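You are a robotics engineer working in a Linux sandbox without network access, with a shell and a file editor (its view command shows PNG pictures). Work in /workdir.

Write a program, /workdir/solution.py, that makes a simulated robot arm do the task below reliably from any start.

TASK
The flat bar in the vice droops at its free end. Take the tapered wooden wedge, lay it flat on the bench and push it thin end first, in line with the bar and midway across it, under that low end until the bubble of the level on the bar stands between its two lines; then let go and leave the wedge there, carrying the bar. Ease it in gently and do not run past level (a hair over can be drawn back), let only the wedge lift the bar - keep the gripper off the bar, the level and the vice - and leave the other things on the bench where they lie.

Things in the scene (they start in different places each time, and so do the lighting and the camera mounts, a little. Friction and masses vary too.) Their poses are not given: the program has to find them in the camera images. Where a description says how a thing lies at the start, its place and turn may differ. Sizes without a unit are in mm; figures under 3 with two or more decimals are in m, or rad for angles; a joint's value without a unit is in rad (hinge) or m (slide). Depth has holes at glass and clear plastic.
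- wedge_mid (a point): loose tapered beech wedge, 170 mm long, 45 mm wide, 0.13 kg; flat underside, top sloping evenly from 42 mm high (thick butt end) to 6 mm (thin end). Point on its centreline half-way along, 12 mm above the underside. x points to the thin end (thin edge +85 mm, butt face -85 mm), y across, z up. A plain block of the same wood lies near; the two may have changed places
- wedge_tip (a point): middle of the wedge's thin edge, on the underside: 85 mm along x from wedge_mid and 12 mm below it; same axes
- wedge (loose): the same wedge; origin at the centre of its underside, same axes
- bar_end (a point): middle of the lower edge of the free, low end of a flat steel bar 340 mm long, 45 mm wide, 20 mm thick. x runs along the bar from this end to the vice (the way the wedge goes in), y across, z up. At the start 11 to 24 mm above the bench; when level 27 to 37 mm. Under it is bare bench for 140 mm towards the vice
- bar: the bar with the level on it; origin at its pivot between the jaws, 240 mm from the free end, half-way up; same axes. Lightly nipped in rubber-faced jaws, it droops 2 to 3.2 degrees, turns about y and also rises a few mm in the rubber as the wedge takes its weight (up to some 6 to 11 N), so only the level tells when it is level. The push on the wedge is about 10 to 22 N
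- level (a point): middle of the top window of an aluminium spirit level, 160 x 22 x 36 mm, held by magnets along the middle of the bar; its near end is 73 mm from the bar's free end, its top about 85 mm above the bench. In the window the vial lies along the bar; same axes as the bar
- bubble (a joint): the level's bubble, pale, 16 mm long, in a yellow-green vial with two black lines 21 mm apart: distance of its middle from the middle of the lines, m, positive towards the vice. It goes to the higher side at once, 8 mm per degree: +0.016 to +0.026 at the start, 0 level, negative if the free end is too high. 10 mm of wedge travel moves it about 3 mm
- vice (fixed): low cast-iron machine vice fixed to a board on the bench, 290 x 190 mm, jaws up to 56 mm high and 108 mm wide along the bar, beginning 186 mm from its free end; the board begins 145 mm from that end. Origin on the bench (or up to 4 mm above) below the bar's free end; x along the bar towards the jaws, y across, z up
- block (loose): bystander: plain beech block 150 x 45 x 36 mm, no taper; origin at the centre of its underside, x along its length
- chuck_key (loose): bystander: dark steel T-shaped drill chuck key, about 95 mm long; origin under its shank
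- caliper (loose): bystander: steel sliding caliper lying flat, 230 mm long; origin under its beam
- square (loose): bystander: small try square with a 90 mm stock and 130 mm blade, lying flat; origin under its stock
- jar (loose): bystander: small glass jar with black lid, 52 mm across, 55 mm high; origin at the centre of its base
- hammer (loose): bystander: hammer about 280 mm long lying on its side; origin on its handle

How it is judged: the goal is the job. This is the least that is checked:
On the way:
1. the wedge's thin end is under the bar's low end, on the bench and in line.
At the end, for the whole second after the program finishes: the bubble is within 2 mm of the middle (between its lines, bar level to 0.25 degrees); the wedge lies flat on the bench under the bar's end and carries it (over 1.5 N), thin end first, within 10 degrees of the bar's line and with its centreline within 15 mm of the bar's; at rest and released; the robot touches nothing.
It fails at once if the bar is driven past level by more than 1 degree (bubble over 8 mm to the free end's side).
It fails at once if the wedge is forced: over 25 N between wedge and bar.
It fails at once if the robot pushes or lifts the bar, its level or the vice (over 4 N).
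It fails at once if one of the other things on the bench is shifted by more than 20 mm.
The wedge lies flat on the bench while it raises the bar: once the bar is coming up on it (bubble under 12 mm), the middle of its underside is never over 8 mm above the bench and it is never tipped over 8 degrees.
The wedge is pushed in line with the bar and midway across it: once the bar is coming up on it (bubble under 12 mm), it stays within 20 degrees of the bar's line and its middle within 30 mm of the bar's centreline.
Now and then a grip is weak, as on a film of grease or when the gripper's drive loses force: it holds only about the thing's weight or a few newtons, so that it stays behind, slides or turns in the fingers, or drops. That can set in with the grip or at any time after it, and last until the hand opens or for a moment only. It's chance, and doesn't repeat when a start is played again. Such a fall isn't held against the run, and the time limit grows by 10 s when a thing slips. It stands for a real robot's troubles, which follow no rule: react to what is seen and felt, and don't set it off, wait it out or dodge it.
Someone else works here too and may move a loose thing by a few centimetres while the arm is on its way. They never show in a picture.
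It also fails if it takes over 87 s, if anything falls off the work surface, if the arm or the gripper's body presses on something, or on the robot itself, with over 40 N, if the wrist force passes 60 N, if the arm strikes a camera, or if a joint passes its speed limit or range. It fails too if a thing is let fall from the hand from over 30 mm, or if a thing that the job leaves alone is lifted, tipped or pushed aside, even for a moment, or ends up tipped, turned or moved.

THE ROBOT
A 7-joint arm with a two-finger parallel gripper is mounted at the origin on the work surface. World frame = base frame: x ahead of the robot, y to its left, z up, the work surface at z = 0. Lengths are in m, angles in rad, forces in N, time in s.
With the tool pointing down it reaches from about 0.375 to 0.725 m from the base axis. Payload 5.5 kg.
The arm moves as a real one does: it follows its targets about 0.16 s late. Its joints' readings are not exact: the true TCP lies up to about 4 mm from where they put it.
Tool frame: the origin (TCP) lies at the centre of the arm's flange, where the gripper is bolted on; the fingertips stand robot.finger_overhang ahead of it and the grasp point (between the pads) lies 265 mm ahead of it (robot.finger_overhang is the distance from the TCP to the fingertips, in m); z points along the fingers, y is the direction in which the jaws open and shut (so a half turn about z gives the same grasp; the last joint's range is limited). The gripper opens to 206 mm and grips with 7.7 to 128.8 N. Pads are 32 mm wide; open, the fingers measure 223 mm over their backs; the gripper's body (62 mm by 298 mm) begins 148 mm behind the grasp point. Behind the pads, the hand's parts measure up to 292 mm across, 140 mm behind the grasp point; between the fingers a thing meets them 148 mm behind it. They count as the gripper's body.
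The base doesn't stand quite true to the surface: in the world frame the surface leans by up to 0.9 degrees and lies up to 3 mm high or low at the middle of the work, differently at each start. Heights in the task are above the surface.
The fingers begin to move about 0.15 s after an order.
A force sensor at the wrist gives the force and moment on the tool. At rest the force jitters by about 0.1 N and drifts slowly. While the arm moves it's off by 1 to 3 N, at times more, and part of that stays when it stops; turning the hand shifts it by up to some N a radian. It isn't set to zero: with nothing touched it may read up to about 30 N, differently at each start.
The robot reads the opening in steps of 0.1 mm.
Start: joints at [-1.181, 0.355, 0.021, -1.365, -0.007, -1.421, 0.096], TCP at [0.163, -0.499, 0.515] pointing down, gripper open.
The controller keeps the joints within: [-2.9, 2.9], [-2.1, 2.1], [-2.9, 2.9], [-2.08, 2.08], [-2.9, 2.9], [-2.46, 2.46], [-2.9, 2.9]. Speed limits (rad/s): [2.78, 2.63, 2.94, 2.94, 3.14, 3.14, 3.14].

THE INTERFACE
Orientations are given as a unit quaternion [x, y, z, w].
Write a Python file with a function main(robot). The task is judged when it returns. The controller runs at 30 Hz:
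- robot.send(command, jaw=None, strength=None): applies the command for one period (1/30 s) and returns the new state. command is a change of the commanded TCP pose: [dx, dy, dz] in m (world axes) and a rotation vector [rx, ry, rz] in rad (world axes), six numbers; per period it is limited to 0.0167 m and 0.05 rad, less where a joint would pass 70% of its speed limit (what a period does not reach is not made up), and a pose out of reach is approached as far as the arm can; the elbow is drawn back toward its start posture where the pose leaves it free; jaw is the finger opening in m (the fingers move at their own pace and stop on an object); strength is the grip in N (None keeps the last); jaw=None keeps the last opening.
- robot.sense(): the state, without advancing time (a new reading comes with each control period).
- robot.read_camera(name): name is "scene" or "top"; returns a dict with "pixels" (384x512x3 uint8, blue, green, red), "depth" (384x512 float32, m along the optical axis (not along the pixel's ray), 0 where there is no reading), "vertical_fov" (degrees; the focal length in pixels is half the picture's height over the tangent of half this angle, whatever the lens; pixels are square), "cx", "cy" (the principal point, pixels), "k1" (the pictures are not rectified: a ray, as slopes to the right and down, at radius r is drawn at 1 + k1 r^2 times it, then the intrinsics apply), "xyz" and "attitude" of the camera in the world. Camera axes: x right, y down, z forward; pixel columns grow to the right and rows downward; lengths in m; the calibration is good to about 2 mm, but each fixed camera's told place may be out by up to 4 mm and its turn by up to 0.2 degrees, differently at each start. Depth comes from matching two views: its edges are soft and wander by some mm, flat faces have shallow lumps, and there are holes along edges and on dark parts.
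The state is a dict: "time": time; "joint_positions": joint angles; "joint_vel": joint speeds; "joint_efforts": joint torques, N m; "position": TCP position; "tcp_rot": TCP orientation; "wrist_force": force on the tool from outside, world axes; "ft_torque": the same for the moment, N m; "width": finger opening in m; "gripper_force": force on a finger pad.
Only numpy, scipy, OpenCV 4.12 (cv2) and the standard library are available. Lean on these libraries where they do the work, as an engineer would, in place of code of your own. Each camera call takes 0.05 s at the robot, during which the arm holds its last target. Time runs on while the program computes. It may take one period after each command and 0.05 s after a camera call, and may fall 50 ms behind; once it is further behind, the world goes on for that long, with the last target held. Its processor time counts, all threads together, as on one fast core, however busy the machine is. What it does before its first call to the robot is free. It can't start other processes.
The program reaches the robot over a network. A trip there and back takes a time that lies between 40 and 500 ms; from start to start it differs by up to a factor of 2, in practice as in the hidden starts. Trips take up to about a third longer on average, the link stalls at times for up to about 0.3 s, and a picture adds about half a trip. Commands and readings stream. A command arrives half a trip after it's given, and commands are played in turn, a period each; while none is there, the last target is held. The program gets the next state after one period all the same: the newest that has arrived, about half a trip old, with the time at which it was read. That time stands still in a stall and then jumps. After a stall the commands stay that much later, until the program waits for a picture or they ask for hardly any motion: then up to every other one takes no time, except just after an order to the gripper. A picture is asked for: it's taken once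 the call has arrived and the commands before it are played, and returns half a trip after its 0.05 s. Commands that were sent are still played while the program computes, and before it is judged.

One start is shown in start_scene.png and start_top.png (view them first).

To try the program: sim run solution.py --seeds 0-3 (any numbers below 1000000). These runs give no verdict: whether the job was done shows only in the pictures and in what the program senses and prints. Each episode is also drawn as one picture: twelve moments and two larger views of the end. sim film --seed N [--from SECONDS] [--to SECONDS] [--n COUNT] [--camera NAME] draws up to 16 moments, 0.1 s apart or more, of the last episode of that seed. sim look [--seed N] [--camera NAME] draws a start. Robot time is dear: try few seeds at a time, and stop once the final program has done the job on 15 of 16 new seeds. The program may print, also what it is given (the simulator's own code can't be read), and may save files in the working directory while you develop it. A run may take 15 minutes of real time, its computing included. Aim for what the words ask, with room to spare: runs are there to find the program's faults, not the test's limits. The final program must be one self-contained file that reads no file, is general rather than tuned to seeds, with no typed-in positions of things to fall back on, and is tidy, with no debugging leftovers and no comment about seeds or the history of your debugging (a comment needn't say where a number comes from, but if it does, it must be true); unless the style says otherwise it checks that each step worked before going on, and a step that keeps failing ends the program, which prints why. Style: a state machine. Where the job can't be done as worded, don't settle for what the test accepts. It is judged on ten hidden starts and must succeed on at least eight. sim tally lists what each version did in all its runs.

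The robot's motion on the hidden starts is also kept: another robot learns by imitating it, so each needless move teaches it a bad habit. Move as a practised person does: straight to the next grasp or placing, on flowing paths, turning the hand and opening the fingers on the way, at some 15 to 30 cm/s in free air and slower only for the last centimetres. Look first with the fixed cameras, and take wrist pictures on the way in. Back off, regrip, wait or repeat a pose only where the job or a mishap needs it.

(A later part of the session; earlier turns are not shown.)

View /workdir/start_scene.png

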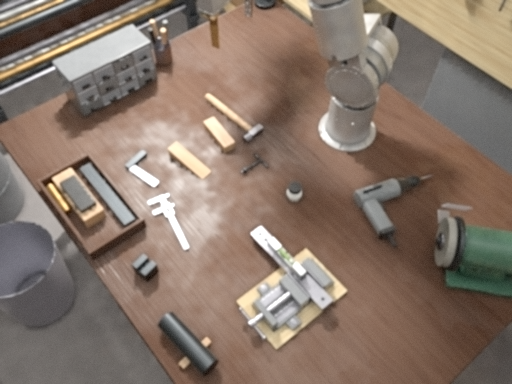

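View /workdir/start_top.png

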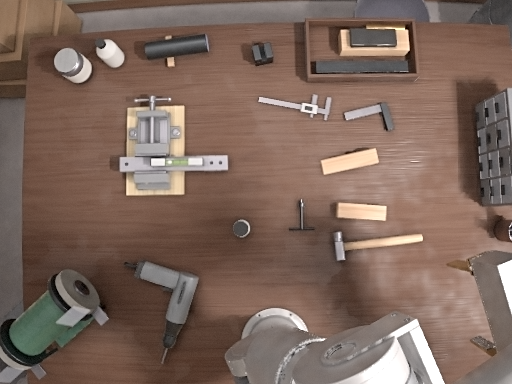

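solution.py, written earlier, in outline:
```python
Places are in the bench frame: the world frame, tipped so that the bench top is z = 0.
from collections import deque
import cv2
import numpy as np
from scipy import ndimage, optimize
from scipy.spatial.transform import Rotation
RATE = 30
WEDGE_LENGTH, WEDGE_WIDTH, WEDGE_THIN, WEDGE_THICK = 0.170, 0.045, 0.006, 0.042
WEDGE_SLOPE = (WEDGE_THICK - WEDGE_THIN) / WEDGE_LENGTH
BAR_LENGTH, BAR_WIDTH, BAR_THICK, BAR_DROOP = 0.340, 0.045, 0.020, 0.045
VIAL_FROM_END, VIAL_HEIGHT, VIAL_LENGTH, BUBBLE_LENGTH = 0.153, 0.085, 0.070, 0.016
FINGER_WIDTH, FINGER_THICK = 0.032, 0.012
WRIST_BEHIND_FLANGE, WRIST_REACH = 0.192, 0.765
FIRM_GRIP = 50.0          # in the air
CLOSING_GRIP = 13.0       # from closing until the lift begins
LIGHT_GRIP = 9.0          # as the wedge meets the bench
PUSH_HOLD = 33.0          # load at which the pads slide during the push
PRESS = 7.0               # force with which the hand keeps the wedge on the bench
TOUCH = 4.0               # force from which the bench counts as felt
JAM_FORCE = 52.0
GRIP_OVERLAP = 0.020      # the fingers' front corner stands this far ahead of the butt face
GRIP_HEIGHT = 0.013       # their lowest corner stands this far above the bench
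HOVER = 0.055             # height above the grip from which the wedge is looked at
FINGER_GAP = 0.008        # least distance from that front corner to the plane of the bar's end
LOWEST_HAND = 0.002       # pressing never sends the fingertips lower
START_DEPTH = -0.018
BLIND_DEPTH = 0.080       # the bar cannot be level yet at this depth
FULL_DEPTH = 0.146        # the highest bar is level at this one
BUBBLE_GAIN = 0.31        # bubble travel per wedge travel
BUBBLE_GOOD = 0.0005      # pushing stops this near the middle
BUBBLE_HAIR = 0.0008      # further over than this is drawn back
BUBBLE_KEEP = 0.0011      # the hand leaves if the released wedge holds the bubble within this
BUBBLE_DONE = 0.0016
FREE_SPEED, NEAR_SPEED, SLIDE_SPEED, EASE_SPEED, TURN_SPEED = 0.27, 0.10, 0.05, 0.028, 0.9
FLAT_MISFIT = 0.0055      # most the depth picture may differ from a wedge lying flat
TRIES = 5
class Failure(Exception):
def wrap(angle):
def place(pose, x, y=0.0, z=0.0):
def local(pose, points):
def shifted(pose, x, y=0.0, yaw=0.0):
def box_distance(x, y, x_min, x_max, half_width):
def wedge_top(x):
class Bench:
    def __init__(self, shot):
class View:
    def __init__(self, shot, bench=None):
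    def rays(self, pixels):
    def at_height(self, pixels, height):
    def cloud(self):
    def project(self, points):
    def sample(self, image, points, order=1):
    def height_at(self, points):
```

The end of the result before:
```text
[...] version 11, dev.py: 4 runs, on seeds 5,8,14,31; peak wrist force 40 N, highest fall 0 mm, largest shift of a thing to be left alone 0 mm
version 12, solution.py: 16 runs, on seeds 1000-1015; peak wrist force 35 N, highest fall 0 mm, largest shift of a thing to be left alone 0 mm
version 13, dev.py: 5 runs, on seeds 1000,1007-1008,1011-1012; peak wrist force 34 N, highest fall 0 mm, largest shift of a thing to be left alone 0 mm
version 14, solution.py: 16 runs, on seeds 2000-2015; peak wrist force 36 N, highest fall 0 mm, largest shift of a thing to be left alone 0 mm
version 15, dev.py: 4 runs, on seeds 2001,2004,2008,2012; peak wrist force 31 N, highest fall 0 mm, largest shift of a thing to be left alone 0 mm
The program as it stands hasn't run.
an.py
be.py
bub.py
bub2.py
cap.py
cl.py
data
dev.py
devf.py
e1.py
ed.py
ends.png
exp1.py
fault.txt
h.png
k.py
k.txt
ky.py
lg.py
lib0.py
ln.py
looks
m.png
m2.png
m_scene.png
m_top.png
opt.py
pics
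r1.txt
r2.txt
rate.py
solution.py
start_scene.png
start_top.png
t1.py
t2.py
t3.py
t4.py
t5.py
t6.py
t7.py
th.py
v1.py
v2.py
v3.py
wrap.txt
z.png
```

```bash
cd /workdir && cat opt.py; echo ----; cat rate.py; echo ----; cat t7.py; echo ---; cat wrap.txt; cat ed.py; cat ln.py
```

```text
import pickle,numpy as np
import solution as S
from solution import *
from scipy.spatial import cKDTree
D=pickle.load(open('data/lanes.pkl','rb'));D={s:d for s,d in D.items() if s not in(29,205)}
for s,(bar,T) in D.items():
    t=cKDTree(T[:,:2]);n=t.query_ball_point(T[:,:2],.02,return_length=True);core=T[n>112]
    T[:,2]=.01
    if len(core): T[cKDTree(core[:,:2]).query(T[:,:2])[0]<.03,2]=.055
base=S.clearance
def low(things,wedge):
    x,y=local(wedge,things);return np.where(things[:,2]<.015,box_distance(x,y,-.085,.085,.0225),base(things,wedge))
def none(things,wedge):
    x,y=local(wedge,things);return box_distance(x,y,-.085,.085,.0225)
def blocked(keys):
    o=[]
    for s in keys:
        try: Lane(D[s][0],.052,D[s][1])
        except Failure:o.append(s)
    return o
B=blocked(D);print(len(D),len(B))
for name,c in(('fingers',base),('over low',low),('no fingers',none)):
  for lead,ld in((22,6),(35,6),(35,8),(35,10)):
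    S.clearance=c;Lane.LEAD_SLANT=np.radians(lead);Lane.LOADED_SLANT=np.radians(ld);Lane.SWING=np.radians(3 if lead==22 else 8);b=blocked(B);print(name,lead,ld,len(b),sorted(set(B)-set(b)))
x=[s for s,(bar,T) in D.items() if (box_distance(*local(bar,T),-.175,-.015,.0225)==0).any()];print('in own path',len(x))
----
import pickle,cv2,numpy as np,glob
import solution as S
from solution import *
sh=pickle.load(open('data/run_10057.pkl','rb'))[1][0][2];D={};ims=[]
for s in range(6,222):
    v=View(dict(sh,pixels=cv2.imread(f'looks/top{s}.png')));px=np.dstack(np.indices((384,512))[::-1]);v._cloud=v.at_height(px,.012).astype(np.float32);v.hidden=lambda p:np.zeros(p.shape[:-1],bool)
    v.height_at=lambda p:np.full(p.shape[:-1],.085);vial=find_vial(v);W=v.warmth()
    g=min((shifted([vial[0],vial[1],a],-.153) for a in np.radians(np.arange(66,115,2))),key=lambda q:v.sample(W,place(q,np.linspace(.01,.07,9)[:,None],np.linspace(-.018,.018,5),.03)).mean())
    bar=fit_outline(v,-W,g,outline_of(np.r_[np.linspace(.008,.13,20),np.linspace(.305,.332,8)],[(0,-1),(.34,1)],.045,lambda x:.028+.045*x),.05)
    if bar is None: print('nobar',s);continue
    T=find_things(v,True);T[:,2]=.03;T=T[box_distance(*local(bar,T),0,.34,.0225)>.014];D[s]=(bar,T)
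    try: Lane(bar,.052,T)
    except Failure:
        X,Y=np.meshgrid(np.arange(-240,130)*.001,np.arange(-90,90)*.001)
        P=place(bar,X,Y,.012);im=np.dstack([v.sample(c,P,order=3) for c in(v.blue,v.green,v.red)]).clip(0,255).astype(np.uint8)
        for a,c in zip(*local(bar,T)): cv2.circle(im,(int(a*1000+240),int(c*1000+90)),0,(255,0,0))
        for yy in(-34,-22,22,34):cv2.line(im,(40,90+yy),(240,90+yy),(0,255,255) if abs(yy)>30 else (0,0,255))
        cv2.putText(im,str(s),(5,20),0,.7,(0,255,255),2);ims.append(im)
pickle.dump(D,open('data/lanes.pkl','wb'));print(len(D),len(ims))
while len(ims)%5:ims.append(ims[0]*0)
cv2.imwrite('m.png',np.vstack([np.hstack(ims[i:i+5]) for i in range(0,len(ims),5)]))
----
import pickle,numpy as np,glob,time
from solution import *
np.set_printoptions(precision=0,suppress=True)
for f in sorted(glob.glob('data/run_*.pkl')):
    log,p=pickle.load(open(f,'rb'));b=Bench(p[0][2]);o=[];J=Job(None);J.robot=type('r',(),{'finger_overhang':.2769})
    for i in range(min(2,len(p))):
        v=View(p[i][2],b)
        if i==0:J.bar,h=find_bar(v);J.wedge=find_wedge(v);J.map_things(v)
        else:
            w=follow_wedge(v,J.wedge)
            if w is None: continue
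            J.wedge=w;J.map_things(v,place(w,-.08))
        J.plan_grip()
        try: L=Lane(J.bar,(np.clip(h,.011,.024)-.006)/.2118,J.things);o+=[np.degrees(L.slants[::5]),round(J.opening*1000),round(plan_carry(J.things,J.wedge,L.pose(-.018))[1]*1000)]
        except Failure: o.append('blocked')
    print(f[9:14],*o)
---

_main = main
def main(robot):
    import pickle, os
    class Rec:
        finger_overhang = robot.finger_overhang
        log=[]; pics=[]
        def sense(s): return robot.sense()
        def send(s,c,jaw=None,strength=None):
            r=robot.send(c,jaw=jaw,strength=strength); s.log.append((np.array(c),jaw,r)); return r
        def read_camera(s,n):
            r=robot.read_camera(n); s.pics.append((n,robot.sense(),r)); return r
    r=Rec()
    try:
        _main(r)
        r.read_camera('scene')
    finally:
        key='%d'%(abs(r.pics[0][2]['xyz']).sum()*1e6%1e5)
        print('key',key)
        pickle.dump((r.log,r.pics),open('data/run_%s.pkl'%key,'wb'))
import sys
def edit(pairs,f='solution.py'):
    s=open(f).read()
    for a,b in pairs:
        assert s.count(a)==1,(s.count(a),a)
        s=s.replace(a,b)
    open(f,'w').write(s)
import pickle,cv2,numpy as np,sys
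from solution import *
ims=[]
for k in sys.argv[1:]:
    log,p=pickle.load(open('data/run_%s.pkl'%k,'rb'));b=Bench(p[0][2]);J=Job(None);v=View(p[0][2],b);bar,h=find_bar(v);J.bar=bar;J.wedge=find_wedge(v);J.map_things(v)
    X,Y=np.meshgrid(np.arange(-260,160)*.001,np.arange(-110,110)*.001);r=[]
    for vv in (v,View(p[0][2],b)):
        P=place(bar,X,Y,.03);im=np.dstack([vv.sample(c,P,order=3) for c in(vv.blue,vv.green,vv.red)]).clip(0,255).astype(np.uint8)
        x,y=local(bar,J.things)
        for a,c in zip(x*1000+260,y*1000+110): cv2.circle(im,(int(a),int(c)),0,(255,0,0))
        for yy in(-33,-22,22,33):cv2.line(im,(60,110+yy),(260,110+yy),(0,255,255) if abs(yy)>30 else (0,0,255))
        r.append(im)
    ims.append(np.hstack(r))
    L=Lane.__new__(Lane);L.bar=bar;x,y=local(bar,J.things);T=J.things[(x>-.26)&(x<.12)&(abs(y)<.16)&~((x>-.018)&(abs(y)<.0365))]
    need=[next((a for a in sorted(range(-35,36),key=abs) if np.all(clearance(T,L._pose(d,np.radians(a)))>.003)),None) for d in np.arange(-.02,.145,.01)]
    print(k,'touch %.0f'%((h-.006)/.2118*1000),'bubble %.0f'%(read_bubble(v,bar)[0]*1000),need)
cv2.imwrite('m.png',np.vstack([np.hstack(ims[i:i+2]) for i in range(0,len(ims),2)]))
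```

```bash
cd /workdir && python rate.py; python t7.py | grep -c . ; python t7.py | grep blocked
```

View /workdir/m.png

```text
nobar 92
nobar 103
214 31
30
11348 blocked blocked
18372 blocked blocked
36482 blocked blocked
36930 blocked blocked
41472 blocked blocked
56695 blocked blocked
60115 blocked [20. 20. 20.  9.  0.  0.  0.] 77 20
63089 blocked [7. 7. 7. 7. 5. 5. 1.] 77 20
67501 blocked blocked
77953 blocked blocked
83321 blocked
```

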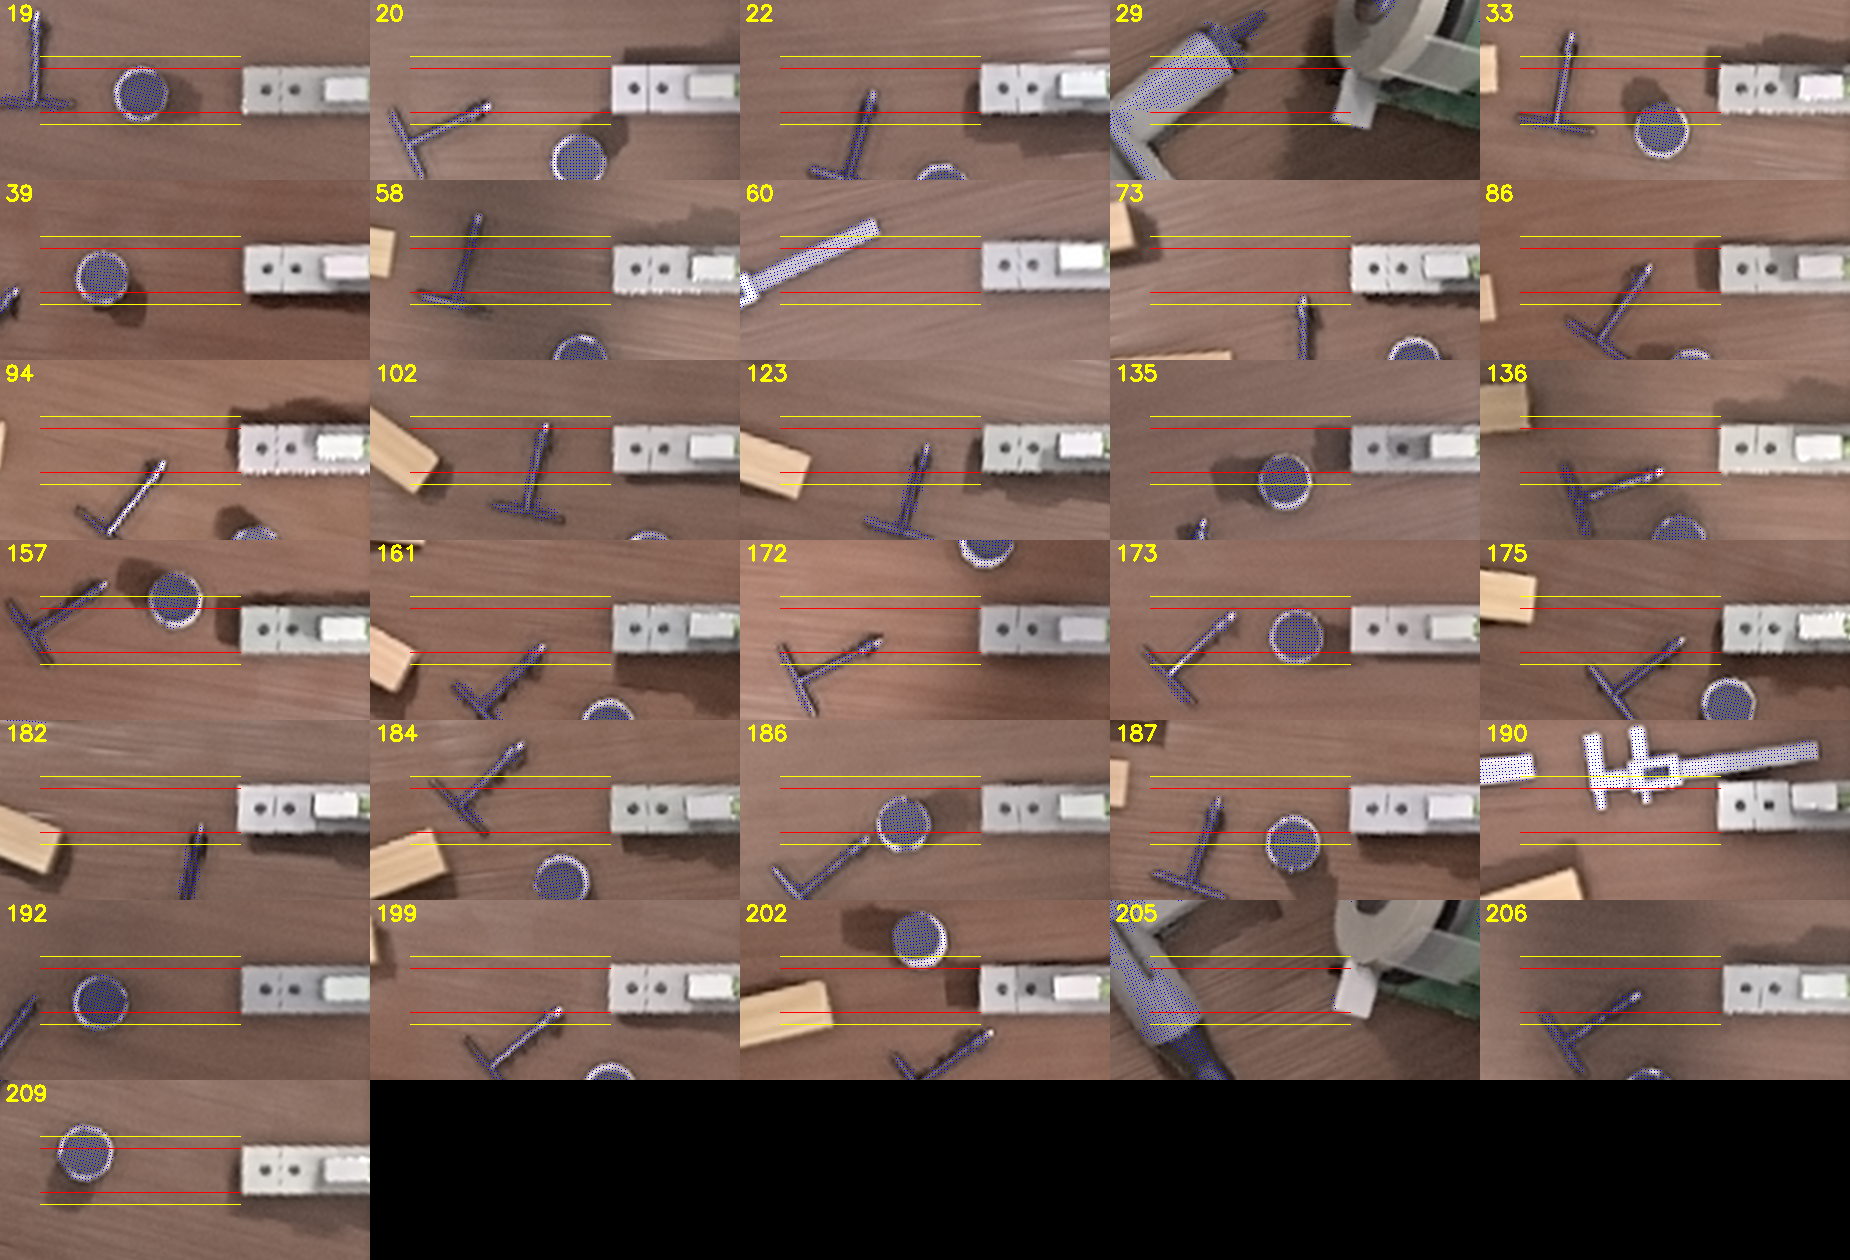

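```bash
cd /workdir && cat > hh.py <<'E'
import pickle,numpy as np,glob
from solution import *
from scipy.sparse.csgraph import connected_components
from scipy.spatial import KDTree
for f in sorted(glob.glob('data/run_*.pkl')):
    log,p=pickle.load(open(f,'rb'));b=Bench(p[0][2]);J=Job(None);v=View(p[0][2],b)
    J.bar,h=find_bar(v);J.wedge=find_wedge(v);J.map_things(v);x,y=local(J.bar,J.things);T=J.things[(x>-.3)&(x<.11)&(abs(y)<.2)]
    if not len(T): continue
    t=KDTree(T[:,:2]);n,l=connected_components(t.sparse_distance_matrix(t,.006))
    print(f[9:14],*['[n%d %dx%d max%d]'%((l==i).sum(),*sorted(np.array(cv2.minAreaRect(T[l==i,:2].astype('f'))[1])*1000),T[l==i,2].max()*1000) for i in range(n) if (l==i).sum()>3])
E
python hh.py; python ln.py 60115 63089 18372 10057
```

View /workdir/m.png

```text
10057 [n627 79x231 max14] [n89 18x49 max19] [n938 53x164 max38] [n44 12x42 max15]
11348 [n114 19x62 max35] [n153 65x104 max13] [n259 53x55 max55] [n443 70x90 max28]
18372 [n4 2x7 max4] [n434 53x79 max39] [n170 70x100 max15] [n246 51x56 max58] [n18 8x21 max27]
31270 [n246 51x53 max54] [n136 37x100 max16] [n5 5x7 max0]
34651 [n110 17x76 max44] [n528 74x214 max15] [n77 17x41 max34] [n12 6x25 max35]
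35403 [n554 72x231 max14] [n457 52x73 max39] [n10 3x22 max27]
35856 [n408 24x171 max44] [n624 78x236 max14] [n129 28x52 max10] [n135 17x95 max37]
36482 [n174 65x97 max14] [n258 50x54 max57]
36930 [n258 51x57 max56] [n142 46x99 max11]
39548 [n172 71x103 max11] [n257 53x53 max58]
41472 [n122 16x59 max36] [n192 70x100 max14] [n239 51x54 max59]
45032 [n929 59x159 max39] [n265 56x56 max57] [n152 63x102 max13]
48498 [n186 20x119 max9] [n178 33x52 max38] [n229 49x54 max58] [n126 33x108 max12]
51257 [n262 53x56 max55] [n49 15x38 max13] [n4 1x11 max9]
52311 [n146 23x99 max11] [n173 69x102 max15] [n258 53x53 max55]
56695 [n357 44x80 max38] [n148 64x100 max12] [n241 50x52 max56] [n215 27x89 max26]
57718 [n325 35x97 max49] [n596 75x233 max14] [n214 23x97 max40] [n10 4x17 max5]
60115 [n100 18x62 max12] [n872 54x145 max38] [n182 69x105 max14] [n242 51x51 max57] [n366 57x89 max27]
62938 [n487 71x192 max12] [n464 51x88 max39] [n120 33x106 max13] [n270 54x57 max57]
63089 [n259 51x56 max59] [n186 53x100 max16]
64714 [n152 38x83 max13] [n176 62x96 max11] [n255 50x56 max56] [n13 7x13 max21]
64837 [n370 56x85 max44] [n622 77x231 max14] [n813 52x141 max38]
67501 [n126 44x96 max16] [n566 55x100 max38] [n253 53x54 max57] [n16 6x19 max20]
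6910. [n791 51x143 max40] [n239 50x53 max56] [n173 71x101 max14] [n67 23x28 max24] [n37 9x27 max28]
77628 [n373 60x69 max47] [n684 80x234 max13] [n8 3x15 max17]
77953 [n244 51x53 max57] [n182 56x97 max17]
78059 [n49 12x62 max6] [n152 68x102 max13] [n262 53x55 max58]
80195 [n258 54x54 max57] [n167 56x106 max14]
83321 [n175 70x101 max14] [n234 49x54 max57] [n381 58x89 max28]
84119 [n57 18x49 max14] [n189 67x97 max20] [n192 38x53 max58]
60115 touch 57 bubble 22 [18, 19, 19, 19, 19, 19, 0, 0, 0, 0, 0, 0, 0, 0, 0, 0, 0]
63089 touch 68 bubble 18 [1, 1, 1, 1, 1, 1, 1, 1, 1, 5, 6, 6, 6, 6, 6, 3, 0]
18372 touch 38 bubble 22 [0, 0, 0, 0, 0, 0, 0, 0, 0, 0, 0, 0, 6, 6, 6, 6, 0]
10057 touch 43 bubble 21 [-2, -2, -2, -3, -5, -5, -5, -5, -5, 0, 0, 0, 0, 0, 0, 0, 0]
```

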